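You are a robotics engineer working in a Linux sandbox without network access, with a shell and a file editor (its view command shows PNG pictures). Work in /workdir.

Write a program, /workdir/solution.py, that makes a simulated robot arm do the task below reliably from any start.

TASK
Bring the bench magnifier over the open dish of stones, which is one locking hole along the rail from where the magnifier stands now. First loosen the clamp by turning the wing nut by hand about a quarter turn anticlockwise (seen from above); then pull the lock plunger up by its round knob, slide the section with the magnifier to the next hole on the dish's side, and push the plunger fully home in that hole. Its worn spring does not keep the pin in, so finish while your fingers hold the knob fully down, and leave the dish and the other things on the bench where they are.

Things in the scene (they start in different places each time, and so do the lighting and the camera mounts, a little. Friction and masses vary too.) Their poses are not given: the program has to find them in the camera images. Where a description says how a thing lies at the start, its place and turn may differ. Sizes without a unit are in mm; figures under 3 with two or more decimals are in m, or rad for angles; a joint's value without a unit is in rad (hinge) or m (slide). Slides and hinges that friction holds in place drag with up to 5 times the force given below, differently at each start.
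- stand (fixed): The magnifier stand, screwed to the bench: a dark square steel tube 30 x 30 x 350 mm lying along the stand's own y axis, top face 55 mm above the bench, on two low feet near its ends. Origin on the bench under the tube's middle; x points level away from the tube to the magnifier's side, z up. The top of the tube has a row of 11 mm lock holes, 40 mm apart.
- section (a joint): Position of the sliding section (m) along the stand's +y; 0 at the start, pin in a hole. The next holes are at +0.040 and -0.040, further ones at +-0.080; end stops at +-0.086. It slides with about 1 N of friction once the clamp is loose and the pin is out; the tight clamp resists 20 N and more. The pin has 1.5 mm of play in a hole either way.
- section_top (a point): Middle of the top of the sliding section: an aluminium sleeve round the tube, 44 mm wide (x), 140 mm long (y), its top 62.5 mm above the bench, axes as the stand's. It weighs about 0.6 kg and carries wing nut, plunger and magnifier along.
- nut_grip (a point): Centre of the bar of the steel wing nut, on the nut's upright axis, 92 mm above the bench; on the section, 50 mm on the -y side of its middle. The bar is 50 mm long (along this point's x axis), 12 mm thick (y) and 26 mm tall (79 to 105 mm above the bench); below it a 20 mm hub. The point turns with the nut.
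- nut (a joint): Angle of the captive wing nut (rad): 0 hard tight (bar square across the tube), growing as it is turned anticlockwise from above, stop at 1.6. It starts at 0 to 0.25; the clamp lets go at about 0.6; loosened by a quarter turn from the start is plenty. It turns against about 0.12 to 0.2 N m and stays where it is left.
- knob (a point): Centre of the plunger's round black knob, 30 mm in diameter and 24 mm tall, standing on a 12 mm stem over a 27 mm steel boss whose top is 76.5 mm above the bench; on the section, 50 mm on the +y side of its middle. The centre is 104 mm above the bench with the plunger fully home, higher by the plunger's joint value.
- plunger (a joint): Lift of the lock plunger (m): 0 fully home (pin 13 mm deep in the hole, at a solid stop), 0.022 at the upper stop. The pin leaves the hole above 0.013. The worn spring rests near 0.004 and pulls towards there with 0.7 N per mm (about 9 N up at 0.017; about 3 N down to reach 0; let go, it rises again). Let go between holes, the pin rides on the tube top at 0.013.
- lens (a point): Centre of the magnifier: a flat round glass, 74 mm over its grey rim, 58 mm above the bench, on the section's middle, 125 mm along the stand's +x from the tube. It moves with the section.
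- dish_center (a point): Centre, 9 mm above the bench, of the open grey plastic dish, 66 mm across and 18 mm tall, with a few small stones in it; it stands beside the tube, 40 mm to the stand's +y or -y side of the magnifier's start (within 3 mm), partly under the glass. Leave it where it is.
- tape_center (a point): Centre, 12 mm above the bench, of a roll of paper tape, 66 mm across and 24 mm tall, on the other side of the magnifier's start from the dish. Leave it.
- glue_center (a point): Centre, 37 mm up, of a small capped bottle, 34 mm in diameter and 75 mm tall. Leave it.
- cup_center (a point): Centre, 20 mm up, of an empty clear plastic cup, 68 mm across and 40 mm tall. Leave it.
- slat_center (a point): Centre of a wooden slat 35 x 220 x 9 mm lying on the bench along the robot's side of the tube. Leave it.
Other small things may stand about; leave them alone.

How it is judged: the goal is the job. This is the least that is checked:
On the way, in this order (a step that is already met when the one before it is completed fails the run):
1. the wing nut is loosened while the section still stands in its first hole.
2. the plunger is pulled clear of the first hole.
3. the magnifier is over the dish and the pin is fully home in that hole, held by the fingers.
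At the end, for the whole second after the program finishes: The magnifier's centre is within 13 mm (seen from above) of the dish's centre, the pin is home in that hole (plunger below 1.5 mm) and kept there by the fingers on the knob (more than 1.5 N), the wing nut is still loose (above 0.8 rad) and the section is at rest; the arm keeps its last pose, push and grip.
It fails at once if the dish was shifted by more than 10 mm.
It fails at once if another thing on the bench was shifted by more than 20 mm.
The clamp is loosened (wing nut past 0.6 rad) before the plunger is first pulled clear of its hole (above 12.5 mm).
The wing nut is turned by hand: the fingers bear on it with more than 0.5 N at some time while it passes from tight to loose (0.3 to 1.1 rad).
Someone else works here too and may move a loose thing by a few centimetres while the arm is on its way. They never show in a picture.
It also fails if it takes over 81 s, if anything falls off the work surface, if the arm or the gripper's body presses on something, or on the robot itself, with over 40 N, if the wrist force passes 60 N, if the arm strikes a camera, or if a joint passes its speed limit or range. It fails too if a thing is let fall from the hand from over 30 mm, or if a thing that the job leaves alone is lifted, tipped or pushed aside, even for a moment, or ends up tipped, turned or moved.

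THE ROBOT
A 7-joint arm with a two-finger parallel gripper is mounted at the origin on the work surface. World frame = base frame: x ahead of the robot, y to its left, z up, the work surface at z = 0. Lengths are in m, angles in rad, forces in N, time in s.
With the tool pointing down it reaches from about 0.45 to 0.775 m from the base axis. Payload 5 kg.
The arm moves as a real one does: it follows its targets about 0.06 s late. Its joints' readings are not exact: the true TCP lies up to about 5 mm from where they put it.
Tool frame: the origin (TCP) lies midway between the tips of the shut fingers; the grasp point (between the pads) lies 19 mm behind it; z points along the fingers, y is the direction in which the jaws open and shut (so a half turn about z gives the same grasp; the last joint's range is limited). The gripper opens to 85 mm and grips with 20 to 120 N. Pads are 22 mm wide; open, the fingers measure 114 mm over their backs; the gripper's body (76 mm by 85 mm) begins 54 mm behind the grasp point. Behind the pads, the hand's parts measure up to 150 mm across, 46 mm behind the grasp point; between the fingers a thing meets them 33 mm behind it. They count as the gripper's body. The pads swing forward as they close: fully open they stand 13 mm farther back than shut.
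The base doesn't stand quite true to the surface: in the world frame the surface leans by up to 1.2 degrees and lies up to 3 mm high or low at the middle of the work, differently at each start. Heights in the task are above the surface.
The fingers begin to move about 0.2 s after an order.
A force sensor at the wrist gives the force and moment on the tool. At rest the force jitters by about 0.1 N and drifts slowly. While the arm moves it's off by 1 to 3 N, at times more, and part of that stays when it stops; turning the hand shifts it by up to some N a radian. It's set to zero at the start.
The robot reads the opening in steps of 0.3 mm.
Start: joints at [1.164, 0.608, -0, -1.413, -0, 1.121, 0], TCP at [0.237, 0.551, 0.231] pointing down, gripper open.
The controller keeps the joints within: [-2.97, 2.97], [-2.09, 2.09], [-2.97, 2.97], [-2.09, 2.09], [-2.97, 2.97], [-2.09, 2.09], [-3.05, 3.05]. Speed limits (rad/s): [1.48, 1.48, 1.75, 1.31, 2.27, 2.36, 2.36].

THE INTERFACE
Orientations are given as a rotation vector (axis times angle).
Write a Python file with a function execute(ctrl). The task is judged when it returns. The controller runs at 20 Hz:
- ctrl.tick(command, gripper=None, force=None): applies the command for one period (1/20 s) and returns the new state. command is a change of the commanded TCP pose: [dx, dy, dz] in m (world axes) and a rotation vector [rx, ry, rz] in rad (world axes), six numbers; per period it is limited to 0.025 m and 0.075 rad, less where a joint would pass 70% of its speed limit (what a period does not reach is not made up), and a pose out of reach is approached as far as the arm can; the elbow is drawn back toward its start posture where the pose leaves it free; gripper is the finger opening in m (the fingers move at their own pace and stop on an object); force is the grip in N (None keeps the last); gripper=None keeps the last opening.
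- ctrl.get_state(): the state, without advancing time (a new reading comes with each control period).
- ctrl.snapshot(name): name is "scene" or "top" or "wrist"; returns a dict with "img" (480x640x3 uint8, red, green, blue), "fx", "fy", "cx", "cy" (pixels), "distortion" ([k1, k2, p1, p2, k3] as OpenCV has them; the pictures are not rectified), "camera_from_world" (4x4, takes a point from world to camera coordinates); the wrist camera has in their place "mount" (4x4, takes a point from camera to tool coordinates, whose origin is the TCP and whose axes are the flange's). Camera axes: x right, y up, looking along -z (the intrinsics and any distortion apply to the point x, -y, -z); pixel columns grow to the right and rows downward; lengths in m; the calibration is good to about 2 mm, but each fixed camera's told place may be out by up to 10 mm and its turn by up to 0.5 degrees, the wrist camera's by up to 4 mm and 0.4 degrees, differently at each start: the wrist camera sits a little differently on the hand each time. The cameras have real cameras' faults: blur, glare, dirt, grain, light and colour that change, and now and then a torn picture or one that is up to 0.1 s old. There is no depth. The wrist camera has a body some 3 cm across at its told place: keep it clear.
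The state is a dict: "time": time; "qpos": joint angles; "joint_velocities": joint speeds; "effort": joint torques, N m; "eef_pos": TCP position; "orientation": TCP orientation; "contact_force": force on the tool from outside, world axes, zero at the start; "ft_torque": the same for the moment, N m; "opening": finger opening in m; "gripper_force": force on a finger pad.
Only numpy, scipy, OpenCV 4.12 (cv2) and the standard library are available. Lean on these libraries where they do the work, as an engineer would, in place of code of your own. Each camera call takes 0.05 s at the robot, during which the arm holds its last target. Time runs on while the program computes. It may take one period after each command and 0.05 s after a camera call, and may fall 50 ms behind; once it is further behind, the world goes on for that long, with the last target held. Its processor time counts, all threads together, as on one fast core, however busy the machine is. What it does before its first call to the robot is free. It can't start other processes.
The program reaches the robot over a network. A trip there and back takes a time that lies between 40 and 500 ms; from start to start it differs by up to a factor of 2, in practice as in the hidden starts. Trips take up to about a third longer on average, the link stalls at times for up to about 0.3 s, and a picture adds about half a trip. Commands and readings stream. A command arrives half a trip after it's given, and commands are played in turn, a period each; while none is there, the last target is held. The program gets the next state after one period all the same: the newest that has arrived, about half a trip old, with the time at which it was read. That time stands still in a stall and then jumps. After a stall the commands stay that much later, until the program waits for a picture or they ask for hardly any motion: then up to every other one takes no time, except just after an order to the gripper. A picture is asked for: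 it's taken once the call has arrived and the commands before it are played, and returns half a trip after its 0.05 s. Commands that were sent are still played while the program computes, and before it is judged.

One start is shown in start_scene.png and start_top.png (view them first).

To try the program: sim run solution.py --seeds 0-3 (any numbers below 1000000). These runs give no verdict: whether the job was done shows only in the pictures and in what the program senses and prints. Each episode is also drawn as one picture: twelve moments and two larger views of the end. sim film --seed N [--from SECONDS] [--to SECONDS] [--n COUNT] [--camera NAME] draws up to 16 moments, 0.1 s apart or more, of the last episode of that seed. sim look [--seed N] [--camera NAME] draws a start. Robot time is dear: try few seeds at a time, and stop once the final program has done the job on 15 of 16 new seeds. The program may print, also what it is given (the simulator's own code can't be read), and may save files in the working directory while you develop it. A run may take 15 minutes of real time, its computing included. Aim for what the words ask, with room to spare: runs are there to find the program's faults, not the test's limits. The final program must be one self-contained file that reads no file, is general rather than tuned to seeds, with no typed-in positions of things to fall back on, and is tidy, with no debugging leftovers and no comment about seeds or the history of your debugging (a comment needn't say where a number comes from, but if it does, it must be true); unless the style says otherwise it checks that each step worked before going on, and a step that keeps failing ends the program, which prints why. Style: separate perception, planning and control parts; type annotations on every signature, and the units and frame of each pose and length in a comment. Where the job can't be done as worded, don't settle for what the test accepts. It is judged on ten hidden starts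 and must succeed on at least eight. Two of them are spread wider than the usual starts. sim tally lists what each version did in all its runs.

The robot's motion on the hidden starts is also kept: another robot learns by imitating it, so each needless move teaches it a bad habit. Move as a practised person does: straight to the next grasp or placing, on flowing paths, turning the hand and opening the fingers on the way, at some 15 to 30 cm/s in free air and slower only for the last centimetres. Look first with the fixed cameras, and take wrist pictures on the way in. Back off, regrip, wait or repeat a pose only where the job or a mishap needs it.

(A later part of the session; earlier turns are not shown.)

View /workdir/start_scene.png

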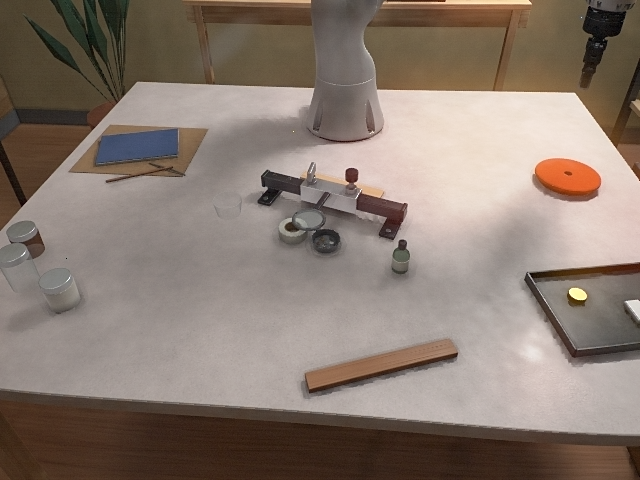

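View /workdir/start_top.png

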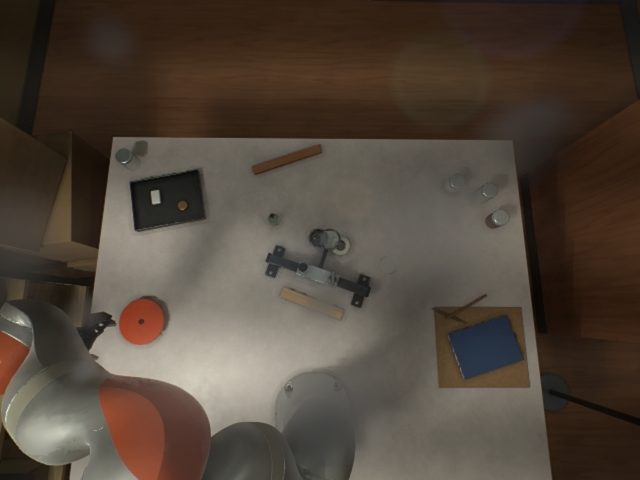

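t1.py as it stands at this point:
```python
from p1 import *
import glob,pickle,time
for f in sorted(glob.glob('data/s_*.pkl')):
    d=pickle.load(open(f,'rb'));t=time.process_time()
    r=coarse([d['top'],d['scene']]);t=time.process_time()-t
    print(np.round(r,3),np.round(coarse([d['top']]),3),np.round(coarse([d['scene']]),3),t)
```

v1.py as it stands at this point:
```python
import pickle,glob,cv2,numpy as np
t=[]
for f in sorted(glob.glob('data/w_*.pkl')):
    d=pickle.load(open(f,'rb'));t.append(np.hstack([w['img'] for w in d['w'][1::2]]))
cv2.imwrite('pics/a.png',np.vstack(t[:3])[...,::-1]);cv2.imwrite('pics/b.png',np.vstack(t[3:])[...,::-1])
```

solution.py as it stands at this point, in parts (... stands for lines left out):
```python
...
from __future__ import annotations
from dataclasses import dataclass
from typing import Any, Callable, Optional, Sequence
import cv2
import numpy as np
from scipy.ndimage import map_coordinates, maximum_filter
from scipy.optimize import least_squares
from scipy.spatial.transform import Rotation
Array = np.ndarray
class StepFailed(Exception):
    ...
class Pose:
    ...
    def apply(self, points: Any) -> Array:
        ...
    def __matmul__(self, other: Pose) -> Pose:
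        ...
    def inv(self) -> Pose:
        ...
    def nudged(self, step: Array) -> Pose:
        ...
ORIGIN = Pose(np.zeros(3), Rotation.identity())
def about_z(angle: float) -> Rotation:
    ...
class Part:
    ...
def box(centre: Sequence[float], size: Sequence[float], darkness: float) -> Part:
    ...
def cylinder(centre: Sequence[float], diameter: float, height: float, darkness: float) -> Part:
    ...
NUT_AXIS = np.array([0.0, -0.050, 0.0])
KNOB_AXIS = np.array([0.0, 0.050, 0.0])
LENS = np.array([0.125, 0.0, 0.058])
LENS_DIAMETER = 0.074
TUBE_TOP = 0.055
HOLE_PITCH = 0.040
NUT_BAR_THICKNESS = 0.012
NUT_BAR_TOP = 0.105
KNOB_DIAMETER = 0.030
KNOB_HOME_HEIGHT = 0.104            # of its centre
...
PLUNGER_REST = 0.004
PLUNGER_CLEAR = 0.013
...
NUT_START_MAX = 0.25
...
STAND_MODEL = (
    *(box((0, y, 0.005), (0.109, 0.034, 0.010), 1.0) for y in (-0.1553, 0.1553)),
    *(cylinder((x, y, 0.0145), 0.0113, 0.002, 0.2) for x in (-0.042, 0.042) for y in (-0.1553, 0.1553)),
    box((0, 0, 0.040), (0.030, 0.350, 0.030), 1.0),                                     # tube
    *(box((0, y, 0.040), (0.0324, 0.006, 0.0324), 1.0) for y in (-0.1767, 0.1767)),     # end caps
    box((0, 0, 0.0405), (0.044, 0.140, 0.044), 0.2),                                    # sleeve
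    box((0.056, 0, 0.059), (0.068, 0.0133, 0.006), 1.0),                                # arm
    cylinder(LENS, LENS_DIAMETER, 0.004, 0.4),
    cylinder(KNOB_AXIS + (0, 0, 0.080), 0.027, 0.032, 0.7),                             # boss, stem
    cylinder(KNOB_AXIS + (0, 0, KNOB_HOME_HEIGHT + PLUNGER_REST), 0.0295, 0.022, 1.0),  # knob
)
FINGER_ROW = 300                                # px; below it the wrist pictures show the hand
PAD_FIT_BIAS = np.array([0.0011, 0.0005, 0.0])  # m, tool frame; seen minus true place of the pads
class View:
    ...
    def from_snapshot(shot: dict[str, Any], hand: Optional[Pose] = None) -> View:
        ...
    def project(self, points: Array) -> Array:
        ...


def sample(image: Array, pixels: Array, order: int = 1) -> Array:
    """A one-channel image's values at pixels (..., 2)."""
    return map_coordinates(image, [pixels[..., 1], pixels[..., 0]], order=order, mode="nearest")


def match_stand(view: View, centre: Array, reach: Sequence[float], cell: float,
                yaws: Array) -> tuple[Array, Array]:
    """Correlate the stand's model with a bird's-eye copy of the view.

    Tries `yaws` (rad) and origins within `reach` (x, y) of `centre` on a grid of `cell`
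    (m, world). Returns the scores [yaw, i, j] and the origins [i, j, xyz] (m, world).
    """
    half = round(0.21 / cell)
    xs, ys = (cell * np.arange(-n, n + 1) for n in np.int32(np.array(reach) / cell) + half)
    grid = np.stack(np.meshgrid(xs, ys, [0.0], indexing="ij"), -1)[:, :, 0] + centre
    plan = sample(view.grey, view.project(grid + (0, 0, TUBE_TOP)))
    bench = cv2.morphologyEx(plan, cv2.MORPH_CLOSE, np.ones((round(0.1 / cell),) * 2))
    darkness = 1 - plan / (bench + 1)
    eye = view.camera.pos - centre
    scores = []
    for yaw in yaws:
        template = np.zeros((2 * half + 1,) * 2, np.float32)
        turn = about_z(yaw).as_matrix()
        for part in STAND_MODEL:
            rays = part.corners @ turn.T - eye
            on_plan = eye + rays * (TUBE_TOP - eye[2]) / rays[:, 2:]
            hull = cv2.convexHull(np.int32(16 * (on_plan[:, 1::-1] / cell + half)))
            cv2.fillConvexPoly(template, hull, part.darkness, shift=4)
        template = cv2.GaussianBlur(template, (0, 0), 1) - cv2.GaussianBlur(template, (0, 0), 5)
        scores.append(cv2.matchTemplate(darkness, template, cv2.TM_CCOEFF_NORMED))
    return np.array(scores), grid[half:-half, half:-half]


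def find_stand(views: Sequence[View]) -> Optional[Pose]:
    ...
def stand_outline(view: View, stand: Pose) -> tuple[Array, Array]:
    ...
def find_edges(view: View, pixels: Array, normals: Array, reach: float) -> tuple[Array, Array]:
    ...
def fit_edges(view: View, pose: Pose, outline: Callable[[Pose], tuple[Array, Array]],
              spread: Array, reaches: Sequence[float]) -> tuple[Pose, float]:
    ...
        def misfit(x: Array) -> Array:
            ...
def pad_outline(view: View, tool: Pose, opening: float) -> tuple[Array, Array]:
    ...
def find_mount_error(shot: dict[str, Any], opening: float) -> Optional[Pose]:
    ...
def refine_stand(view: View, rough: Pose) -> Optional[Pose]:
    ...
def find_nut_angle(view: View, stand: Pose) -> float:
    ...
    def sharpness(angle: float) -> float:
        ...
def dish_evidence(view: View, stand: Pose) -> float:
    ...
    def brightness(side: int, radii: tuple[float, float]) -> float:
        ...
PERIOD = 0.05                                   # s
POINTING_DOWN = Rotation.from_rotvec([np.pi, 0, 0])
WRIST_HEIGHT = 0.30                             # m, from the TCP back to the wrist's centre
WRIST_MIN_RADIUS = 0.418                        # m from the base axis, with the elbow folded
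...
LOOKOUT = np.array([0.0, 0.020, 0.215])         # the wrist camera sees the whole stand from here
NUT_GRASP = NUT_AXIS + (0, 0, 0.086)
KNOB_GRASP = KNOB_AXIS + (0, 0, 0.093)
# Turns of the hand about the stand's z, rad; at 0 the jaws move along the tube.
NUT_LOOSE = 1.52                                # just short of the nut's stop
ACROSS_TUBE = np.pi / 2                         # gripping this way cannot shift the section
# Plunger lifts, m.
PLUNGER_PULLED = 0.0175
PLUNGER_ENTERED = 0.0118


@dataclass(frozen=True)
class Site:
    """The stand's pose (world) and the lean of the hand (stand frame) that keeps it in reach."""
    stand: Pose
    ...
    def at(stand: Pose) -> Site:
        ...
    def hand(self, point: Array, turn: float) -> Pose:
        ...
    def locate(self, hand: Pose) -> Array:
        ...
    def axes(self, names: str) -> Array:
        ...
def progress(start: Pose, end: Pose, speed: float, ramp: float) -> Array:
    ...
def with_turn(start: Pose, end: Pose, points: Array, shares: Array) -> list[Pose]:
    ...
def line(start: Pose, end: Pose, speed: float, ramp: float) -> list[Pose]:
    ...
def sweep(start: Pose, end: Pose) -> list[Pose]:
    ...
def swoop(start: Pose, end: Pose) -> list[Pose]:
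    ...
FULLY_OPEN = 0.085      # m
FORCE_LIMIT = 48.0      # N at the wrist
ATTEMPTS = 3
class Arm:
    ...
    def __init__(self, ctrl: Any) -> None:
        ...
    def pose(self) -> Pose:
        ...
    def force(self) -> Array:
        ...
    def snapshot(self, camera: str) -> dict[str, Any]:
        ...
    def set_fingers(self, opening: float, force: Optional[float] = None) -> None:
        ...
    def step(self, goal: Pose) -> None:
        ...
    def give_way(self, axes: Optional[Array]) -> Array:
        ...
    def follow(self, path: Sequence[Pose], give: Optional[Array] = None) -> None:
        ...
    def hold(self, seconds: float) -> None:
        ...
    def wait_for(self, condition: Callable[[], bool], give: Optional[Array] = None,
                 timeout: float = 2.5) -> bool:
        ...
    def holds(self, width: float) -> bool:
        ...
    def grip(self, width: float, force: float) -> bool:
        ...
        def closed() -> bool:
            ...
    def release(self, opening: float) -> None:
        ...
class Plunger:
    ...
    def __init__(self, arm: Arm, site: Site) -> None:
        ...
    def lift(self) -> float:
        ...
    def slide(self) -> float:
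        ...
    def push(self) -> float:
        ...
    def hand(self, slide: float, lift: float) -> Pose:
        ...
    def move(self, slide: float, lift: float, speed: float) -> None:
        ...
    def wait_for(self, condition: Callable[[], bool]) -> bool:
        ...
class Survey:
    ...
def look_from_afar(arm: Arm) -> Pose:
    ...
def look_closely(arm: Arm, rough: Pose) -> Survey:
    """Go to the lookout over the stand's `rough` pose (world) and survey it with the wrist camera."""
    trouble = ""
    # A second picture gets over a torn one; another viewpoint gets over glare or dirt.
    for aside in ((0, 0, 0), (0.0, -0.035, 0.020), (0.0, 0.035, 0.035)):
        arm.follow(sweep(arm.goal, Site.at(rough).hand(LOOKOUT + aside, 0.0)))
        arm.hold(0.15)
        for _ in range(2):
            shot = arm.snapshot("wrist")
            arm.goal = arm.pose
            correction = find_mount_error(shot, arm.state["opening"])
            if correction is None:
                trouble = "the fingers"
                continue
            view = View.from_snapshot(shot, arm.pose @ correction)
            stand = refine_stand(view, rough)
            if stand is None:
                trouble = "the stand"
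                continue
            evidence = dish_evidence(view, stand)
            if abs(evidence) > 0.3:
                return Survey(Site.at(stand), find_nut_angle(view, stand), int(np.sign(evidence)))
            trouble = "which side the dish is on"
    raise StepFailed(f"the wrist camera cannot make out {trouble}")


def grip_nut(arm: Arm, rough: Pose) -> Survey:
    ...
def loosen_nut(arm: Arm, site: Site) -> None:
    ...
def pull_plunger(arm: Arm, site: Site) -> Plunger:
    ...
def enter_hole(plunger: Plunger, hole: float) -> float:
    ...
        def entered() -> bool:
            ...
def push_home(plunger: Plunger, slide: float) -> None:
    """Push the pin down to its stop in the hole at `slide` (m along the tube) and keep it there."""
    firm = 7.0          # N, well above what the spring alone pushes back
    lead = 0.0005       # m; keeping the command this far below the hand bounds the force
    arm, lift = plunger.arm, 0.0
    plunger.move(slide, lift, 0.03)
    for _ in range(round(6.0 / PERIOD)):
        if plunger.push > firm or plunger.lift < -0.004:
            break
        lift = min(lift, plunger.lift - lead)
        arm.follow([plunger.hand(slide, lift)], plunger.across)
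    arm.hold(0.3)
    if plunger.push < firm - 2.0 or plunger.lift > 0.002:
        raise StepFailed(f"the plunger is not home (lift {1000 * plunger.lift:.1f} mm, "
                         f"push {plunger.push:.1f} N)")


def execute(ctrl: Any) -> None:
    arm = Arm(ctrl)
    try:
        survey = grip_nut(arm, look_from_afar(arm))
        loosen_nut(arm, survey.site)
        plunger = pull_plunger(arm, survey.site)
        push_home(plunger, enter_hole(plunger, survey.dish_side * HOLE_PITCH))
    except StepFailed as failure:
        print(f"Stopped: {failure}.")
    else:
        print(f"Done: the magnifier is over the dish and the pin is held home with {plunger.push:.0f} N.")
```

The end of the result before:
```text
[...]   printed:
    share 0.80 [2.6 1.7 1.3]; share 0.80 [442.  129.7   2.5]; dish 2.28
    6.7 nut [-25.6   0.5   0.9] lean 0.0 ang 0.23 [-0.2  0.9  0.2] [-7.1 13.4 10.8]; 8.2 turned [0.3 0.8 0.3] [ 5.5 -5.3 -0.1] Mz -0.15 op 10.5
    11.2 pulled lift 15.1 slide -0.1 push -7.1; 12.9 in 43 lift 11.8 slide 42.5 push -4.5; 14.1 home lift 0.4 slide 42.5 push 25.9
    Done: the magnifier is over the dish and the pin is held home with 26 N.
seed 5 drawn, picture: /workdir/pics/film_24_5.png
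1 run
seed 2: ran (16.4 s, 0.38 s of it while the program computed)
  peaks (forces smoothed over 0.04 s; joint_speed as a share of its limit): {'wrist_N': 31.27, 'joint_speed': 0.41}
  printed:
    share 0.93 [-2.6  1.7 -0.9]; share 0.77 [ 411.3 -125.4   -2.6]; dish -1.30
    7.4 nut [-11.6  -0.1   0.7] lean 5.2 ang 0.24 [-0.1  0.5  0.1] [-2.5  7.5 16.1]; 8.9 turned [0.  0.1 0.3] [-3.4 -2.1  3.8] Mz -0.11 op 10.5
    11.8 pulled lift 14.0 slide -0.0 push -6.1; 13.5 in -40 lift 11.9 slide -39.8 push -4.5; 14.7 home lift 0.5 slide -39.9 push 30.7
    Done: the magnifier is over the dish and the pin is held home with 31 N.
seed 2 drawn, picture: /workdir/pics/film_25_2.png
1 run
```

```bash
cd /workdir; cat > tr.py <<'E'
import pickle,glob,sys,numpy as np
from solution import *
np.set_printoptions(precision=1,suppress=True,linewidth=200)
d=pickle.load(open(sorted(glob.glob('data/r_*'))[int(sys.argv[1])],'rb'))
I=Pose(d['stand'][0],Rotation.from_rotvec(d['stand'][1])).inv();m=dict(d['marks'])
for i,(c,k,s) in enumerate(d['log']):
    if i>=m[sys.argv[2]]+int(sys.argv[3]) and (i%2==0 or k): print('%.2f'%s['time'],I.rot.apply(c[:3])*2e4,I.apply(s['eef_pos'])*1e3,I.rot.apply(s['contact_force']),'%.1f %.0f'%(s['opening']*1e3,s['gripper_force']),k or '')
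E
python3 tr.py -2 loosen_nut 25; echo; python3 tr.py -1 loosen_nut 25
```

```text
9.56 [0. 0. 0.] [ 0.2 24.7 91.3] [0.5 0.6 0.3] 54.9 0 {'gripper': 0.0, 'force': 40.0}
9.67 [0. 0. 0.] [ 0.1 38.9 92.2] [0.4 1.  0.7] 54.9 0 
9.77 [0. 0. 0.] [ 0.1 46.8 92.8] [0.5 0.7 0.3] 54.9 0 
9.85 [0. 0. 0.] [ 0.1 49.6 93. ] [0.2 0.4 0.3] 54.9 0 
9.95 [0. 0. 0.] [ 0.1 50.1 93. ] [ 0.3 -0.1  0. ] 54.9 0 
10.02 [0. 0. 0.] [ 0.1 50.  93. ] [ 0.1 -0.1 -0. ] 54.9 0 
10.14 [0. 0. 0.] [ 0.1 50.  93. ] [ 0.2 -0.1 -0.4] 47.8 0 
10.27 [0. 0. 0.] [ 0.1 50.  93. ] [-17.3   0.5   2.2] 29.4 16 
10.36 [-2.1 -0.   1.1] [-0.2 50.  92.9] [-4.3  0.6  0.2] 28.9 46 
10.44 [-1.  -0.  19.2] [-0.2 50.  92.9] [-4.4  0.6  0.3] 28.9 46 
10.57 [-0.6 -0.  37.3] [-0.2 50.  92.9] [-4.5  0.7  0.5] 28.9 46 
10.66 [-0.3 -0.  38.4] [-0.2 50.  92.9] [-4.3  0.5 -0. ] 28.9 46 
10.77 [-0.2 -0.  30.1] [-0.3 50.  93. ] [-3.2  0.7 -0.4] 28.9 46 
10.87 [-0.4 -0.   8.3] [-0.3 50.  94.1] [-2.   0.5 -1.7] 28.9 46 
10.96 [-0.4 -0.  -0. ] [-0.3 50.  96.7] [-1.5  0.8 -2.6] 28.9 46 
11.07 [-0.3 -0.   0. ] [ -0.4  49.9 100.8] [-0.9  1.2 -5.5] 28.9 45 
11.16 [-0.2 -0.  -0. ] [ -0.4  49.9 104. ] [-0.6  1.2 -7.5] 28.9 45 
11.26 [-0.2 14.3  0. ] [ -0.4  49.9 105.9] [-0.4  1.1 -8.8] 28.9 45 
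11.35 [-0.1 51.9  0. ] [ -0.4  49.9 106.2] [ 0.4  1.3 -9.2] 28.9 45 
11.45 [-0.2 66.2 -0. ] [ -0.4  49.9 106.2] [ 0.6  1.4 -9. ] 28.9 45 
11.54 [-0.1 66.2 -0. ] [ -0.4  49.9 106.2] [ 1.1  1.4 -9.4] 28.9 45 
11.65 [-0.2 66.2  0. ] [ -0.5  50.1 106.2] [ 2.5 -5.5 -8.5] 28.9 45 
11.75 [-0.2 66.2  0. ] [ -0.5  52.7 106.1] [ 1.3 -6.9 -9.1] 28.9 45 
11.86 [-0.3 64.3  0. ] [ -0.5  59.2 106.1] [ 1.4 -6.2 -8.4] 28.9 45 
11.96 [-0.3 33.1  0. ] [ -0.6  65.8 106.1] [ 0.9 -5.5 -8.5] 28.9 45 
12.02 [-0.4  1.9  0. ] [ -0.6  69.7 106.1] [ 1.  -5.7 -8.2] 28.9 45 
12.17 [-0.4 -0.  -4.9] [ -0.7  79.6 106.1] [ 0.4 -5.5 -8.2] 28.9 45 
12.27 [ -0.5  -0.  -17.9] [ -0.7  86.1 106.1] [ 0.4 -4.2 -8. ] 28.9 45 
12.37 [ -0.5  -0.  -22.2] [ -0.8  91.  106.1] [ 0.7 -3.8 -8.3] 28.9 45 
12.47 [ -0.4   0.  -11.4] [ -0.8  92.4 106.1] [ 0.8 -4.4 -8.5] 28.9 45 
12.57 [-0.2 -0.  -0.6] [ -0.8  92.5 105.9] [ 0.7 -4.5 -7.9] 28.9 45 
12.67 [-0.1  0.  -0. ] [ -0.8  92.5 104.7] [ 1.  -5.1 -7.1] 28.9 45 
12.77 [-0.  0. -0.] [ -0.8  92.5 102.6] [ 1.3 -4.7 -5.7] 28.9 45 
12.86 [-0.1  0.  -0. ] [ -0.8  92.5 101.1] [ 1.6 -4.7 -5.3] 28.9 45 
12.95 [ 0.   0.  -0.8] [ -0.8  92.5 100.5] [ 1.6 -4.6 -4.7] 28.9 45 
13.02 [ -0.1  -0.  -14.8] [ -0.8  92.5 100.5] [ 1.9 -4.9 -4.7] 28.9 45 
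13.15 [ -0.1  -0.  -28.7] [ -0.8  92.5 100.5] [ 1.6 -4.7 -5. ] 28.9 45 
13.25 [ -0.   -0.  -29.5] [ -0.8  92.5 100.5] [ 1.8 -4.8 -5.1] 28.9 45 
13.36 [ -0.   -0.  -28.7] [ -0.8  92.5 100.5] [ 1.7 -4.9 -4.4] 28.9 45 
13.46 [ -0.   -0.  -14.8] [-0.8 92.5 99.8] [ 1.5 -5.2 -2.8] 28.9 45 
13.56 [ 0.   0.  -0.8] [-0.8 92.5 97.7] [ 0.9 -6.   0.6] 28.9 46 
13.66 [ 0. -0.  0.] [-0.8 92.5 94.8] [ 0.9 -6.4  3. ] 28.9 46 
13.77 [ 0.1  0.  -0. ] [-0.8 92.5 91.7] [ 0.6 -7.2  5.6] 28.9 46 
13.86 [0. 0. 0.] [-0.8 92.5 89.7] [ 0.5 -7.6  6.5] 28.9 47 
13.97 [0. 0. 0.] [-0.7 92.5 89.3] [ -3.1 -11.4  26.3] 28.9 49 
14.04 [0. 0. 0.] [-0.7 92.5 89.3] [ -3.  -11.4  25.6] 28.9 49 

10.27 [0. 0. 0.] [ 0.  24.5 91.3] [ 0.4 -0.1  0.2] 54.9 0 {'gripper': 0.0, 'force': 40.0}
10.32 [0. 0. 0.] [ 0.  31.7 91.8] [ 0.3  0.7 -0.6] 54.9 0 
10.47 [0. 0. 0.] [ 0.  46.4 92.7] [-0.3  1.   0. ] 54.9 0 
10.56 [0. 0. 0.] [ 0.  49.5 93. ] [ 0.2  0.6 -0. ] 54.9 0 
10.65 [0. 0. 0.] [ 0.  50.1 93. ] [ 0.1 -0.1 -0.1] 54.9 0 
10.76 [0. 0. 0.] [ 0.  50.1 93. ] [-0.   0.1 -0.1] 54.9 0 
10.83 [0. 0. 0.] [-0. 50. 93.] [ 0.  -0.2 -0.1] 50.4 0 
10.92 [0. 0. 0.] [ 0. 50. 93.] [ 0.1 -0.3 -0. ] 37.9 0 
11.03 [-6.6  0.   1.1] [-1.1 50.  92.8] [-12.2   0.2   1.2] 29.4 43 
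11.17 [-3.2  0.  19. ] [-1.1 50.  92.8] [-12.1   0.1   1. ] 29.4 43 
11.27 [-1.6  0.  37. ] [-1.1 50.  92.8] [-11.8  -0.    1. ] 29.4 43 
11.32 [-0.8  0.  38. ] [-1.1 50.  92.8] [-11.9   0.3   1.1] 29.4 43 
11.46 [-0.6  0.  29.8] [-1.2 50.  93. ] [-7.7 -0.5 -0.1] 29.4 42 
11.53 [-0.8  0.   8.2] [-1.3 50.  94. ] [-5.8 -0.7 -1.5] 29.4 42 
11.66 [-0.8 -0.  -0. ] [-1.3 50.  97.9] [-4.3 -0.7 -3.5] 29.4 42 
11.73 [-0.5 -0.   0. ] [ -1.4  50.  100.7] [-3.7 -0.9 -5.3] 29.4 41 
11.86 [-0.4 -1.9  0. ] [ -1.4  50.  104.8] [-2.9 -1.5 -7.7] 29.4 41 
11.93 [ -0.3 -33.3  -0. ] [ -1.4  50.  105.8] [-2.3 -1.  -8.6] 29.4 41 
12.06 [ -0.3 -64.8   0. ] [ -1.4  50.  106.1] [-1.6 -1.4 -9.2] 29.4 41 
12.14 [ -0.2 -66.7   0. ] [ -1.4  50.  106.1] [-1.  -1.1 -9.1] 29.4 41 
12.26 [ -0.1 -66.7  -0. ] [ -1.4  49.9 106.1] [-0.4  1.3 -8.9] 29.4 41 
12.36 [ -0.1 -66.7   0. ] [ -1.4  48.3 106.1] [-0.4  5.1 -9. ] 29.4 41 
12.44 [  0.1 -64.8  -0. ] [ -1.4  44.1 106.2] [ 0.6  4.  -9. ] 29.4 41 
12.56 [  0.1 -33.3  -0. ] [ -1.4  36.4 106.2] [ 0.6  3.2 -9. ] 29.4 41 
12.67 [ 0.1 -1.9  0. ] [ -1.4  29.2 106.2] [ 1.   3.3 -8.9] 29.4 41 
12.77 [ 0.2  0.  -4.9] [ -1.4  22.5 106.2] [ 1.6  3.7 -8.8] 29.4 41 
12.86 [  0.3  -0.  -17.9] [ -1.3  16.5 106.2] [ 1.6  3.3 -8.9] 29.4 41 
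12.95 [  0.3   0.  -22.2] [ -1.3  11.9 106.2] [ 2.2  1.6 -8.9] 29.4 41 
13.06 [  0.2  -0.  -11.4] [ -1.3  10.2 106.1] [ 1.9  2.5 -8.3] 29.4 41 
13.13 [ 0.3 -0.  -0.6] [ -1.2  10.2 105.8] [ 1.6  2.8 -7.9] 29.4 41 
13.26 [ 0.2 -0.  -0. ] [ -1.2  10.2 103.9] [ 1.2  3.2 -6.5] 29.4 41 
13.35 [0.2 0.  0. ] [ -1.2  10.2 102. ] [ 1.2  2.3 -6.1] 29.4 41 
13.46 [ 0.1 -0.   0. ] [ -1.2  10.2 100.7] [ 1.   2.6 -4.7] 29.4 41 
13.54 [ 0.1 -0.  -6.4] [ -1.2  10.2 100.5] [ 0.3  2.7 -4.4] 29.4 41 
13.66 [  0.1  -0.  -23.1] [ -1.2  10.2 100.5] [ 0.2  3.  -4.5] 29.4 41 
13.75 [  0.1  -0.  -29.5] [ -1.2  10.2 100.5] [-0.1  3.1 -4.3] 29.4 41 
13.82 [  0.1  -0.  -29.5] [ -1.2  10.2 100.5] [ 0.   2.8 -4.2] 29.4 41 
13.92 [  0.1   0.  -23.1] [ -1.2  10.2 100.4] [-0.2  3.1 -4.1] 29.4 41 
14.05 [ 0.1 -0.  -6.4] [-1.1 10.2 98.3] [-0.3  3.1 -2.4] 29.4 41 
14.17 [ 0.1 -0.   0. ] [-1.1 10.2 95. ] [-0.1  3.  -0.2] 29.4 41 
14.25 [ 0.2 -0.   0. ] [-1.1 10.2 92.5] [-0.8  3.   1.1] 29.4 41 
14.32 [0.1 0.  0. ] [-1.1 10.2 90.5] [-0.7  3.3  1.9] 29.4 42 
14.45 [ 0.1 -0.   0. ] [-1.1 10.2 89.3] [-4.8  3.  28.6] 29.4 44 
14.56 [0. 0. 0.] [-1.  10.2 89.3] [-5.7  2.7 30.3] 29.4 44 
14.66 [0. 0. 0.] [-1.  10.2 89.3] [-6.1  3.1 30.3] 29.4 44 
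14.73 [0. 0. 0.] [-1.1 10.1 89.3] [-6.6  2.9 30.5] 29.4 44
```

```bash
cd /workdir; python3 - <<'E'
s=open('solution.py').read()
a=s.index("    firm = 7.0 ");b=s.index("        arm.follow([plunger.hand(slide, lift)]")
s=s[:a]+'''    firm = 7.0                          # N, well above what the spring alone pushes back
    arm, lift = plunger.arm, 0.0005     # m, about where the pin can first meet its stop
    plunger.move(slide, lift, 0.03)
    # The command leads the measured hand by only a little (m), which bounds the force at the stop.
    for lead in np.linspace(0.0002, 0.0014, round(5.0 / PERIOD)):
        if plunger.push > firm or plunger.lift < -0.004:
            break
        lift = min(lift, plunger.lift - lead)
'''+s[b:]
open('solution.py','w').write(s)
E
sed 's/survey.dish_side \* HOLE_PITCH/survey.dish_side * 0.0452/' solution.py | cat - wrap.py > dev_miss.py
sim run dev_miss.py --seeds 5; python3 tr.py -1 pull_plunger 15 | awk 'NR%2==0'
```

```text
seed 5: ran (19.97 s, 0.53 s of it while the program computed)
  peaks (forces smoothed over 0.04 s; joint_speed as a share of its limit): {'wrist_N': 20.3, 'joint_speed': 0.4}
  printed:
    share 0.80 [2.6 1.7 1.3]; share 0.80 [442.  129.7   2.5]; dish 2.28
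    6.7 nut [-25.6   0.5   0.9] lean 0.0 ang 0.23 [-0.2  0.9  0.2] [-7.1 13.4 10.8]; 8.2 turned [0.3 0.8 0.3] [ 5.5 -5.3 -0.1] Mz -0.15 op 10.5
    11.2 pulled lift 15.1 slide -0.1 push -7.1; 17.1 in 43 lift 11.8 slide 43.5 push -4.0; 18.3 home lift 0.6 slide 42.6 push 10.9
    Done: the magnifier is over the dish and the pin is held home with 11 N.
seed 5 drawn, picture: /workdir/pics/film_26_5.png
1 run
12.02 [-0.4  1.9  0. ] [ -0.6  70.7 106.1] [ 0.9 -5.7 -8.1] 28.9 45 
12.27 [ -0.5  -0.  -17.9] [ -0.7  88.  106.1] [ 0.2 -4.1 -7.9] 28.9 45 
12.47 [ -0.4   0.  -11.4] [ -0.8  94.6 106.1] [ 0.7 -4.4 -8.5] 28.9 45 
12.67 [-0.1 -0.  -0. ] [ -0.8  94.7 104.7] [ 0.9 -5.1 -7.2] 28.9 45 
12.86 [-0.1  0.  -0. ] [ -0.8  94.7 101.1] [ 0.8 -5.4  0. ] 28.9 46 
13.02 [-0.  -0.  11.4] [ -0.8  94.8 100.7] [ 0.2 -5.8  3.3] 28.9 46 
13.25 [-0.  -0.  17.9] [ -0.8  94.8 100.7] [ 0.2 -5.8  2.9] 28.9 46 
13.46 [-0.2  0.  -0. ] [ -0.8  94.7 101.1] [ 1.7 -3.9 -5.7] 28.9 46 
13.66 [-0.1  0.2 -0. ] [ -0.9  94.7 104.8] [ 1.9 -3.9 -8. ] 28.9 45 
13.86 [-0.1  7.8 -0. ] [ -0.9  94.7 106.1] [ 2.1 -3.6 -9.5] 28.9 45 
14.04 [-0.1  1.7 -0. ] [ -0.9  94.7 106.1] [ 2.5 -3.7 -9.1] 28.9 45 
14.23 [ -0.1   0.  -11.4] [ -0.9  95.2 106.1] [ 2.7 -4.9 -8.5] 28.9 45 
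14.46 [ -0.1  -0.  -17.9] [ -0.9  96.6 106.1] [ 2.6 -4.9 -8.7] 28.9 45 
14.66 [ 0.1  0.  -0. ] [ -0.9  96.6 105.6] [ 2.6 -5.  -7.7] 28.9 45 
14.87 [ 0. -0. -0.] [ -0.9  96.7 101.7] [ 2.7 -5.  -5.3] 28.9 45 
15.07 [ 0.2 -0.  11.4] [ -0.8  96.8 100.9] [-0.9 -7.5 11.4] 28.9 47 
15.26 [ 0.  -0.  17.9] [ -0.9  96.8 100.9] [-1.  -7.3 11.1] 28.9 47 
15.47 [-0.1 -0.  -0. ] [ -0.9  96.8 101.3] [ 1.2 -3.6 -6.2] 28.9 46 
15.67 [-0.1  0.   0. ] [ -0.9  96.8 103.7] [ 2.2 -3.8 -7.4] 28.9 45 
15.87 [ -0.1 -12.5   0. ] [ -0.9  96.7 106.1] [ 1.9 -3.4 -9. ] 28.9 45 
16.05 [-0.1 -8.   0. ] [ -0.9  96.7 106.1] [ 2.2 -3.2 -9.1] 28.9 45 
16.27 [ 0.1 -0.  -4.9] [ -0.9  96.6 106.2] [ 2.3  1.9 -9.3] 28.9 45 
16.46 [  0.2   0.  -22.2] [ -0.8  94.6 106.3] [ 2.8  5.1 -9.3] 28.9 45 
16.64 [-0.2  0.  -0.6] [ -0.9  93.5 106.3] [ 1.9  5.1 -8.1] 28.9 45 
16.85 [ 0. -0. -0.] [ -0.9  93.5 103.5] [ 1.1  4.6 -6.8] 28.9 45 
17.06 [0. 0. 0.] [ -0.9  93.5 100.7] [ 0.8  4.3 -4.4] 28.9 45 
17.25 [ -0.    0.  -22.1] [ -0.9  93.5 100.7] [ 0.7  4.1 -4.4] 28.9 45 
17.47 [ -0.    0.  -28.2] [ -0.9  93.5 100.7] [ 0.4  4.1 -4.3] 28.9 45 
17.67 [ 0.1 -0.  -6.1] [-0.9 93.2 98.6] [ 1.  -3.8 -2.7] 28.9 46 
17.85 [ 0.1 -0.   0. ] [-0.8 92.7 93.4] [ 0.8 -7.4  4.4] 28.9 46 
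18.06 [0. 0. 0.] [-0.8 92.6 89.5] [ 0.6 -8.6  7.9] 28.9 47 
18.27 [0. 0. 0.] [-0.8 92.6 89.5] [-0.1 -9.6 10.4] 28.9 47
```

```bash
cd /workdir; sed -i 's/^PLUNGER_ENTERED = 0.0118/PLUNGER_ENTERED = 0.0113/' solution.py
cat > t5.py <<'E'
from solution import *
import solution,glob,pickle
np.set_printoptions(precision=2,suppress=True,linewidth=200)
def hand(s): return Pose(s['eef_pos'],Rotation.from_rotvec(s['orientation']))
for f in sorted(glob.glob('data/s_*.pkl')):
    d=pickle.load(open(f,'rb'));yaws=np.radians(np.arange(-92,93,4))
    maps=[match_stand(View.from_snapshot(d[n]),np.array([.57,0,0]),(.26,.36),.004,yaws) for n in('top','scene')]
    v=np.mean([maximum_filter(s,(1,7,7)) for s,_ in maps],0);k,i,j=np.unravel_index(v.argmax(),v.shape);b=v.max()
    v[max(k-4,0):k+5,max(i-12,0):i+13,max(j-12,0):j+13]=0;print('%.2f/%.2f'%(b,v.max()),end='  ')
print()
rng=np.random.default_rng(0);fe=solution.fit_edges;SH=[]
def spy(*a): r=fe(*a);SH.append(r[1]);return r
solution.fit_edges=spy
def run(w,r):
    m=find_mount_error(w,.0855)
    if m is None: return None
    v=View.from_snapshot(w,hand(w['state'])@m);p=refine_stand(v,r)
    return p and (p,dish_evidence(v,p))
for f in sorted(glob.glob('data/w_*.pkl')):
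    d=pickle.load(open(f,'rb'));w=d['w'][1];r=find_stand([View.from_snapshot(d[n]) for n in('top','scene')]);p0,e0=run(w,r)
    for kind in('rough','tear','glare','blur','dark'):
        out=[]
        for t in range(5):
            im=w['img'].astype(float);r2=r
            if kind=='rough': r2=Pose(p0.pos*[1,1,0]+[*rng.uniform(-.03,.03,2),0],r.rot*about_z(rng.uniform(-.08,.08)))
            if kind=='tear': y=rng.integers(60,420);im[y:]=np.roll(im[y:],rng.integers(3,20),1)
            if kind=='glare':
                Y,X=np.mgrid[:480,:640];g=.85*np.exp(-((X-rng.uniform(150,500))**2+(Y-rng.uniform(0,300))**2)/2/70**2)[...,None];im=im*(1-g)+230*g
            if kind=='blur': im=cv2.GaussianBlur(im,(0,0),1+t*.5)
            if kind=='dark': im=im*.4+rng.normal(0,2+t,im.shape)
            o=run({**w,'img':np.clip(im,0,255).astype(np.uint8)},r2)
            out.append('rej(%.2f)'%SH[-1] if o is None else '%.1fmm/%.1f(%.2f,%.2f)'%(np.linalg.norm(o[0].apply(NUT_GRASP)-p0.apply(NUT_GRASP))*1e3,o[1]*np.sign(e0),*SH[-2:]))
        print(kind,*out)
E
python3 t5.py
```

```text
0.52/0.21  0.50/0.22  0.51/0.22  0.50/0.24  0.49/0.26  0.54/0.22  0.58/0.27  0.53/0.25  0.52/0.25  0.49/0.23  0.50/0.25  0.48/0.25  
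rough 0.0mm/1.1(0.72,0.73) 0.0mm/1.1(0.72,0.73) 0.0mm/1.1(0.72,0.73) 0.0mm/1.1(0.72,0.73) 0.0mm/1.1(0.72,0.73)
tear 1.7mm/1.1(0.64,0.73) rej(0.00) rej(0.00) 2.9mm/0.7(0.93,0.73) 3.4mm/1.1(0.93,0.53)
glare 0.1mm/1.0(0.72,0.73) 0.0mm/1.0(0.72,0.73) 0.0mm/0.6(0.72,0.71) 0.0mm/1.1(0.72,0.72) 0.0mm/1.0(0.72,0.73)
blur 0.6mm/1.1(0.69,0.72) 0.4mm/1.1(0.71,0.69) 0.3mm/1.1(0.71,0.67) 0.3mm/1.1(0.70,0.64) 0.3mm/1.0(0.70,0.62)
dark 0.1mm/1.2(0.77,0.73) 0.2mm/1.2(0.71,0.73) 0.2mm/1.1(0.74,0.74) 0.2mm/1.1(0.72,0.75) 0.3mm/1.1(0.78,0.74)
rough 0.0mm/1.8(0.66,0.68) 0.1mm/1.8(0.66,0.67) 0.1mm/1.8(0.66,0.67) 0.0mm/1.8(0.66,0.67) 0.1mm/1.8(0.66,0.67)
tear rej(0.00) 0.4mm/1.8(0.62,0.67) 5.5mm/1.8(0.88,0.61) rej(0.17) rej(0.00)
glare 0.0mm/0.7(0.66,0.67) 0.1mm/0.7(0.66,0.66) 0.1mm/1.3(0.67,0.65) 0.1mm/1.2(0.66,0.66) 0.1mm/1.1(0.66,0.64)
blur 0.3mm/1.8(0.74,0.66) 0.3mm/1.8(0.77,0.65) 0.3mm/1.7(0.76,0.63) 0.5mm/1.7(0.77,0.62) 0.4mm/1.7(0.80,0.59)
dark 0.1mm/1.9(0.72,0.67) 0.2mm/1.9(0.67,0.66) 0.3mm/1.8(0.78,0.67) 0.3mm/1.8(0.68,0.68) 0.7mm/1.8(0.77,0.68)
rough 0.0mm/1.6(0.94,0.88) 0.0mm/1.6(0.94,0.88) 0.0mm/1.6(0.94,0.88) 0.0mm/1.6(0.94,0.88) 0.0mm/1.6(0.94,0.88)
tear 0.3mm/1.6(0.72,0.88) 5.8mm/1.6(0.88,0.88) 2.2mm/1.6(0.57,0.88) 5.4mm/1.6(0.81,0.88) 2.8mm/1.0(0.94,0.81)
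glare 0.0mm/0.8(0.95,0.87) 0.0mm/0.6(0.94,0.88) 0.1mm/1.4(0.94,0.86) 0.2mm/1.0(0.93,0.85) 0.1mm/0.9(0.94,0.82)
blur 0.1mm/1.6(0.94,0.87) 0.2mm/1.5(0.94,0.86) 0.3mm/1.5(0.95,0.83) 0.3mm/1.5(0.93,0.80) 0.2mm/1.4(0.90,0.73)
dark 0.4mm/1.6(0.90,0.88) 0.2mm/1.6(0.86,0.88) 0.2mm/1.6(0.88,0.88) 0.6mm/1.6(0.85,0.87) 0.6mm/1.6(0.88,0.85)
rough 0.0mm/1.3(0.95,0.75) 0.0mm/1.3(0.95,0.75) 0.0mm/1.3(0.95,0.75) 0.0mm/1.3(0.95,0.75) 0.0mm/1.3(0.95,0.75)
tear 2.5mm/1.3(0.93,0.51) 0.1mm/1.3(0.89,0.75) rej(0.24) 1.0mm/1.3(0.91,0.75) 0.1mm/1.3(0.78,0.75)
glare 0.0mm/1.2(0.90,0.75) 0.2mm/1.2(0.88,0.75) 0.2mm/1.3(0.95,0.74) 0.0mm/1.1(0.94,0.73) 0.0mm/0.3(0.94,0.74)
blur 0.4mm/1.3(0.94,0.74) 0.7mm/1.2(0.96,0.72) 0.9mm/1.2(0.93,0.71) 1.1mm/1.2(0.92,0.69) 1.1mm/1.2(0.90,0.65)
dark 0.1mm/1.3(0.95,0.74) 0.2mm/1.2(0.90,0.76) 0.2mm/1.3(0.93,0.74) 0.1mm/1.3(0.89,0.76) 0.2mm/1.3(0.88,0.75)
rough 0.0mm/1.8(0.72,0.72) 0.0mm/1.8(0.72,0.73) 0.0mm/1.8(0.72,0.72) 0.0mm/1.8(0.72,0.72) 0.0mm/1.8(0.72,0.72)
tear 1.5mm/1.8(0.91,0.69) rej(0.00) 4.7mm/0.5(0.91,0.71) 3.2mm/0.8(0.90,0.67) rej(0.00)
glare 0.0mm/1.8(0.70,0.70) 0.0mm/1.5(0.72,0.72) 0.0mm/1.3(0.70,0.70) 0.0mm/0.9(0.72,0.73) 0.0mm/1.7(0.71,0.70)
blur 0.2mm/1.8(0.78,0.73) 0.5mm/1.8(0.81,0.73) 0.6mm/1.7(0.80,0.70) 0.9mm/1.7(0.79,0.68) 1.2mm/1.7(0.78,0.66)
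dark 0.2mm/1.8(0.75,0.72) 0.4mm/1.8(0.78,0.73) 0.5mm/1.8(0.81,0.72) 0.4mm/1.8(0.78,0.74) 0.4mm/1.8(0.72,0.73)
rough 0.0mm/2.3(0.81,0.80) 0.0mm/2.3(0.81,0.80) 0.0mm/2.3(0.81,0.80) 0.0mm/2.3(0.81,0.80) 0.0mm/2.3(0.81,0.79)
tear 1.6mm/1.9(0.77,0.68) 3.4mm/2.3(0.59,0.80) rej(0.16) rej(0.16) rej(0.00)
glare 0.0mm/1.6(0.81,0.77) 0.1mm/2.0(0.81,0.77) 0.0mm/2.3(0.81,0.80) 0.1mm/2.3(0.81,0.75) 0.2mm/2.3(0.81,0.75)
blur 0.2mm/2.2(0.81,0.79) 0.2mm/2.0(0.81,0.77) 0.3mm/1.9(0.81,0.74) 0.6mm/1.8(0.81,0.71) 0.7mm/1.7(0.81,0.68)
dark 0.1mm/2.2(0.80,0.81) 0.1mm/2.2(0.78,0.81) 0.3mm/2.3(0.79,0.78) 0.6mm/2.1(0.77,0.79) 0.5mm/2.1(0.78,0.78)
```

```bash
cd /workdir; cat > t6.py <<'E'
import glob,pickle,cv2,numpy as np
from scipy.ndimage import median_filter
def tear(img):
    g=cv2.blur(cv2.cvtColor(img,cv2.COLOR_RGB2GRAY).astype(np.float32),(5,1))
    gx=g[:,4:]-g[:,:-4]
    j=np.abs(np.diff(gx,axis=0)).mean(1)
    r=j/np.maximum(np.maximum(np.roll(j,2),np.roll(j,-2)),.1)
    return r[3:-3].max(),r[3:-3].argmax()+3
if __name__=='__main__':
  A=[]
  for f in sorted(glob.glob('data/*.pkl')):
    d=pickle.load(open(f,'rb'))
    ims=[(n,s['img']) for n,s,_ in d['shots']] if 'shots' in d else [(n,d[n]['img']) for n in('top','scene','wrist') if n in d]+[('wrist',w['img']) for w in d.get('w',[])]
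    A+=[(*tear(i),n,i) for n,i in ims]
  A.sort(key=lambda a:-a[0]);print(len(A),[(round(float(a[0]),2),int(a[1]),a[2]) for a in A[:25]])
  cv2.imwrite('pics/a.png',np.vstack([np.hstack([a[3] for a in A[i:i+3]]) for i in(0,3)])[...,::-1])
  rng=np.random.default_rng(0);o=[]
  for a in A:
    if a[2]=='wrist':
        im=a[3].copy();y=rng.integers(60,420);s=rng.integers(3,20);im[y:]=np.roll(im[y:],s,1);o.append((round(float(tear(im)[0]),2),int(s)))
  print(sorted(o))
E
python3 t6.py
```

View /workdir/pics/a.png

```text
101 [(2.65, 301, 'scene'), (2.64, 300, 'scene'), (2.64, 300, 'scene'), (2.53, 179, 'top'), (2.53, 179, 'top'), (2.29, 304, 'scene'), (2.25, 296, 'scene'), (2.25, 296, 'scene'), (2.24, 187, 'top'), (2.22, 179, 'top'), (2.22, 293, 'scene'), (2.22, 296, 'scene'), (2.17, 293, 'scene'), (2.17, 293, 'scene'), (1.9, 15, 'scene'), (1.9, 15, 'scene'), (1.89, 15, 'scene'), (1.89, 15, 'scene'), (1.88, 179, 'top'), (1.88, 292, 'scene'), (1.82, 307, 'scene'), (1.69, 20, 'scene'), (1.62, 195, 'top'), (1.61, 210, 'top'), (1.61, 210, 'top')]
[(1.32, 13), (1.86, 12), (1.99, 3), (2.17, 4), (2.18, 12), (2.27, 6), (2.5, 7), (2.79, 3), (2.85, 5), (3.37, 16), (3.49, 8), (3.55, 3), (3.7, 5), (3.77, 15), (3.78, 9), (3.85, 8), (3.93, 9), (3.99, 15), (4.02, 3), (4.2, 17), (4.31, 18), (4.45, 3), (4.73, 11), (4.79, 12), (4.79, 13), (4.9, 14), (4.94, 11), (4.99, 14), (5.21, 9), (5.24, 8), (5.29, 5), (5.3, 14), (5.9, 16), (5.91, 18), (6.14, 17), (6.17, 8), (6.21, 13), (6.37, 16), (6.53, 18), (6.55, 17), (6.64, 13), (7.25, 14), (7.26, 10), (7.36, 19), (7.54, 9), (7.9, 13), (8.0, 14), (8.08, 15), (8.21, 18), (8.86, 19), (9.34, 18)]
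```

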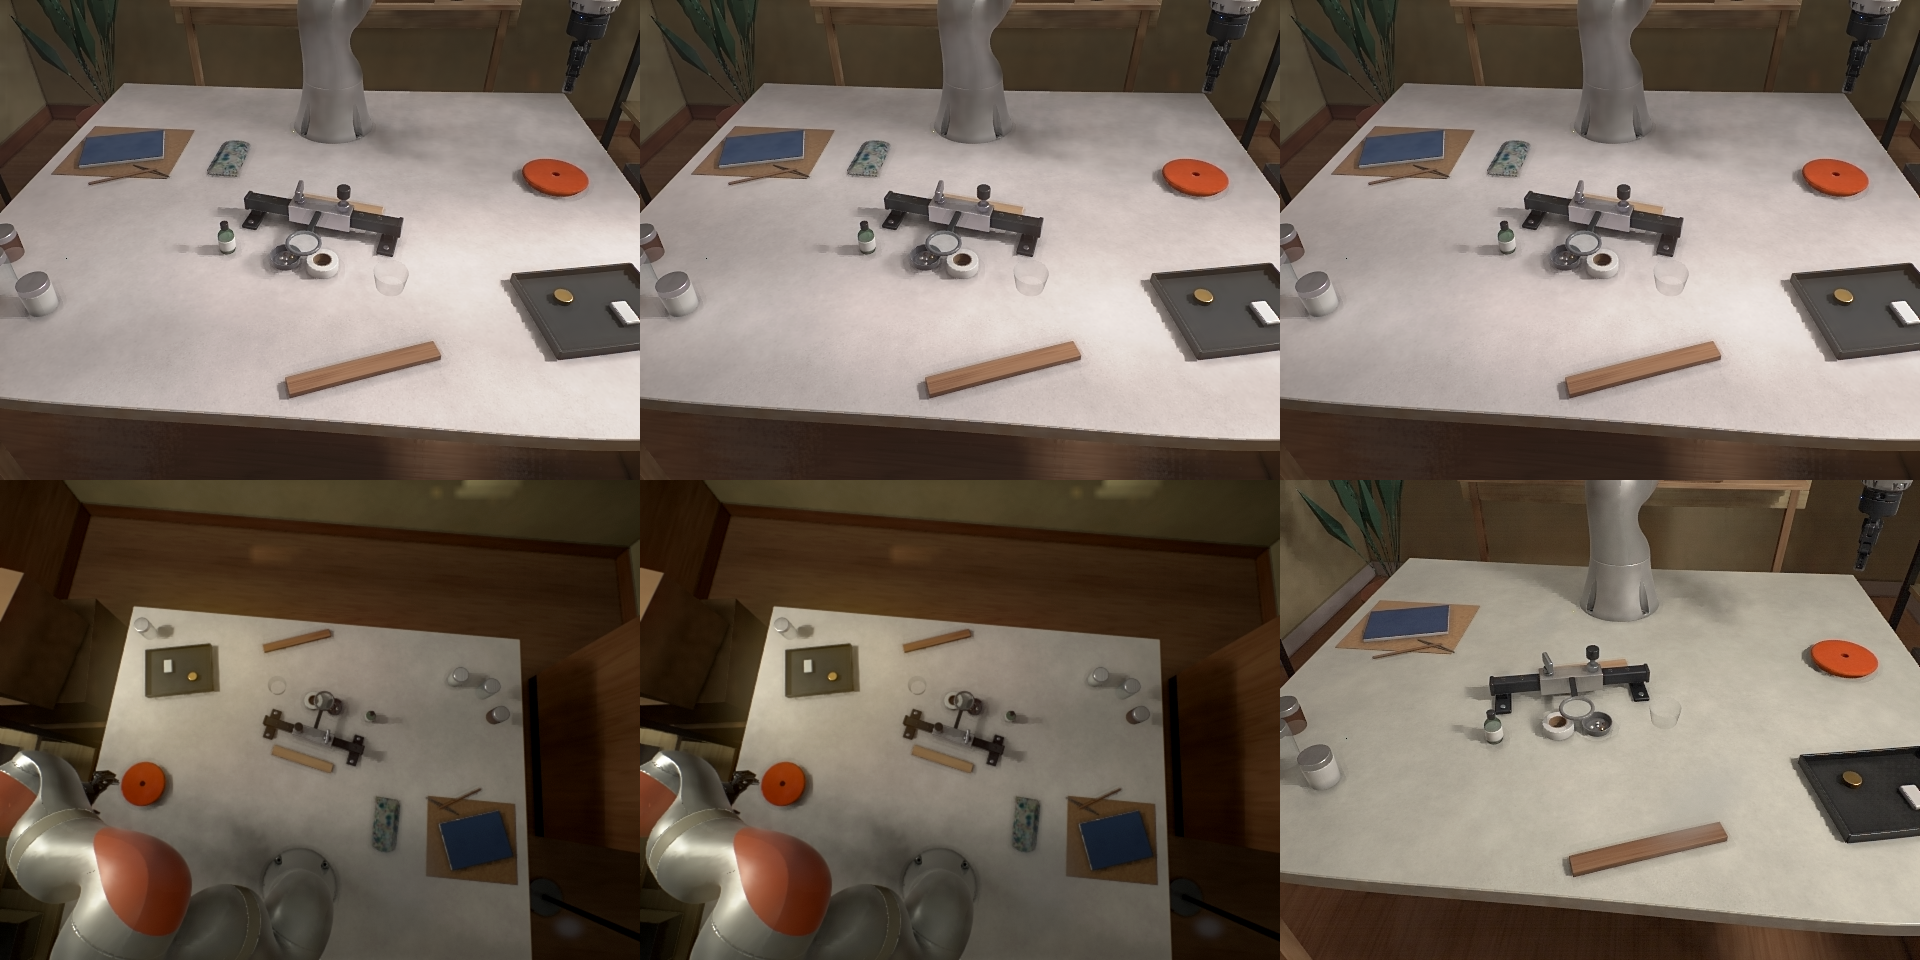

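```bash
cd /workdir; python3 - <<'E'
s=open('solution.py').read()
s=s.replace('''def match_stand(''','''def looks_torn(shot: dict[str, Any]) -> bool:
    """Whether upright edges break off between two rows of a wrist picture."""
    grey = cv2.blur(cv2.cvtColor(shot["img"], cv2.COLOR_RGB2GRAY).astype(np.float32), (5, 1))
    jumps = np.abs(np.diff(grey[:, 4:] - grey[:, :-4], axis=0)).mean(axis=1)
    return bool(np.any(jumps[2:-2] > 1.8 * np.maximum(np.maximum(jumps[:-4], jumps[4:]), 0.1)))


def match_stand(''',1)
s=s.replace('''            shot = arm.snapshot("wrist")
''','''            shot = arm.snapshot("wrist")
            if looks_torn(shot):
                shot = arm.snapshot("wrist")
''')
s=s.replace("    # A second picture gets over a torn one; another viewpoint gets over glare or dirt.\n","    # A second picture gets over a passing fault; another viewpoint (m, stand frame) over glare or dirt.\n")
open('solution.py','w').write(s)
E
cat solution.py wrap.py > dev.py; sim run dev.py --seeds 100-105 | grep -v drawn
```

```text
seed 100: ran (15.56 s, 0.61 s of it while the program computed)
  peaks (forces smoothed over 0.04 s; joint_speed as a share of its limit): {'wrist_N': 17.83, 'joint_speed': 0.41}
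  printed:
    share 0.69 [-2.2  0.6 -1.8]; share 0.79 [479.4  61.9  -0.1]; dish 2.16
    6.6 nut [-37.3   0.5  -0.4] lean 0.0 ang 0.20 [-0.2  1.   0.2] [-8.3 10.8 15.9]; 8.0 turned [0.7 0.7 0.3] [ 8.8 -4.9 -0.8] Mz -0.12 op 10.5
    10.7 pulled lift 14.3 slide -0.1 push -7.3; 12.2 in 40 lift 11.3 slide 39.5 push -4.6; 14.0 home lift 0.1 slide 39.9 push 14.3
    Done: the magnifier is over the dish and the pin is held home with 14 N.
seed 101: ran (17.82 s, 0.5 s of it while the program computed)
  peaks (forces smoothed over 0.04 s; joint_speed as a share of its limit): {'wrist_N': 20.0, 'joint_speed': 0.44}
  printed:
    share 0.80 [-1.7  1.4 -3. ]; share 0.80 [569.2 -35.1  -0.7]; dish -1.65
    7.1 nut [23.1 -0.8 -0.7] lean 0.0 ang 0.20 [ 0.1 -0.1  0.1] [-3.4  1.  11.7]; 8.5 turned [-0.1 -0.7  0.2] [-0.8 -4.   0.3] Mz -0.14 op 10.5
    11.7 pulled lift 14.8 slide 0.1 push -7.6; 13.6 in -40 lift 11.2 slide -39.5 push -4.5; 16.1 home lift 0.0 slide -39.8 push 16.6
    Done: the magnifier is over the dish and the pin is held home with 17 N.
seed 102: ran (17.23 s, 0.58 s of it while the program computed)
  peaks (forces smoothed over 0.04 s; joint_speed as a share of its limit): {'wrist_N': 17.57, 'joint_speed': 0.43}
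  printed:
    share 0.89 [1.6 0.6 2.1]; share 0.77 [499.4  22.2  -1.3]; dish -1.61
    7.2 nut [13.5 -0.2  0.6] lean 0.0 ang 0.15 [-0.   0.3  0.2] [-3.5  3.4 10.7]; 8.7 turned [ 0.1 -0.2  0.2] [ 0.7 -3.4 -0.7] Mz -0.15 op 10.5
    11.6 pulled lift 15.6 slide 0.1 push -8.1; 13.4 in -40 lift 11.4 slide -39.7 push -5.3; 15.4 home lift 0.3 slide -39.8 push 10.5
    Done: the magnifier is over the dish and the pin is held home with 11 N.
seed 103: ran (16.45 s, 0.68 s of it while the program computed)
  peaks (forces smoothed over 0.04 s; joint_speed as a share of its limit): {'wrist_N': 18.24, 'joint_speed': 0.41}
  printed:
    share 0.75 [-1.5  2.7 -1.1]; share 0.81 [459.3 -78.4  -3. ]; dish 2.46
    7.1 nut [20.7 -0.4  0. ] lean 0.0 ang 0.11 [0.  0.2 0. ] [-3.3  4.7 20.4]; 8.8 turned [ 0.2 -0.3  0.1] [ 2.6 -2.7 -3. ] Mz -0.15 op 10.5
    11.6 pulled lift 14.0 slide 0.0 push -6.9; 13.1 in 40 lift 11.4 slide 40.0 push -4.6; 14.9 home lift 0.1 slide 40.0 push 17.5
    Done: the magnifier is over the dish and the pin is held home with 17 N.
seed 104: ran (15.78 s, 0.39 s of it while the program computed)
  peaks (forces smoothed over 0.04 s; joint_speed as a share of its limit): {'wrist_N': 14.97, 'joint_speed': 0.41}
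  printed:
    share 0.90 [-1.7  0.  -2.5]; share 0.76 [526.3  -5.2  -0.5]; dish 1.46
    6.7 nut [-13.2   0.6   0.5] lean 0.0 ang 0.14 [-0.1  0.7  0.2] [-3.9  7.4 10.4]; 8.3 turned [0.2 0.4 0.2] [ 0.8 -2.6  0.2] Mz -0.14 op 10.5
    11.0 pulled lift 15.3 slide 0.0 push -7.6; 12.6 in 40 lift 11.4 slide 39.9 push -4.3; 14.2 home lift 0.4 slide 40.0 push 11.8
    Done: the magnifier is over the dish and the pin is held home with 12 N.
seed 105: ran (16.37 s, 0.35 s of it while the program computed)
  peaks (forces smoothed over 0.04 s; joint_speed as a share of its limit): {'wrist_N': 17.21, 'joint_speed': 0.43}
  printed:
    share 0.79 [ 0.6  4.6 -2.5]; share 0.76 [574.4  80.7   2.3]; dish -1.84
    6.3 nut [4.6 0.5 0.2] lean 0.0 ang 0.06 [0.  0.2 0.2] [-2.3  1.2  7.6]; 7.9 turned [-0.2 -0.1  0.1] [-1.2 -1.5  2.2] Mz -0.13 op 10.5
    10.4 pulled lift 14.3 slide 0.1 push -7.2; 12.2 in -40 lift 11.3 slide -39.7 push -5.1; 14.7 home lift -0.0 slide -39.6 push 11.1
    Done: the magnifier is over the dish and the pin is held home with 11 N.
6 run
```

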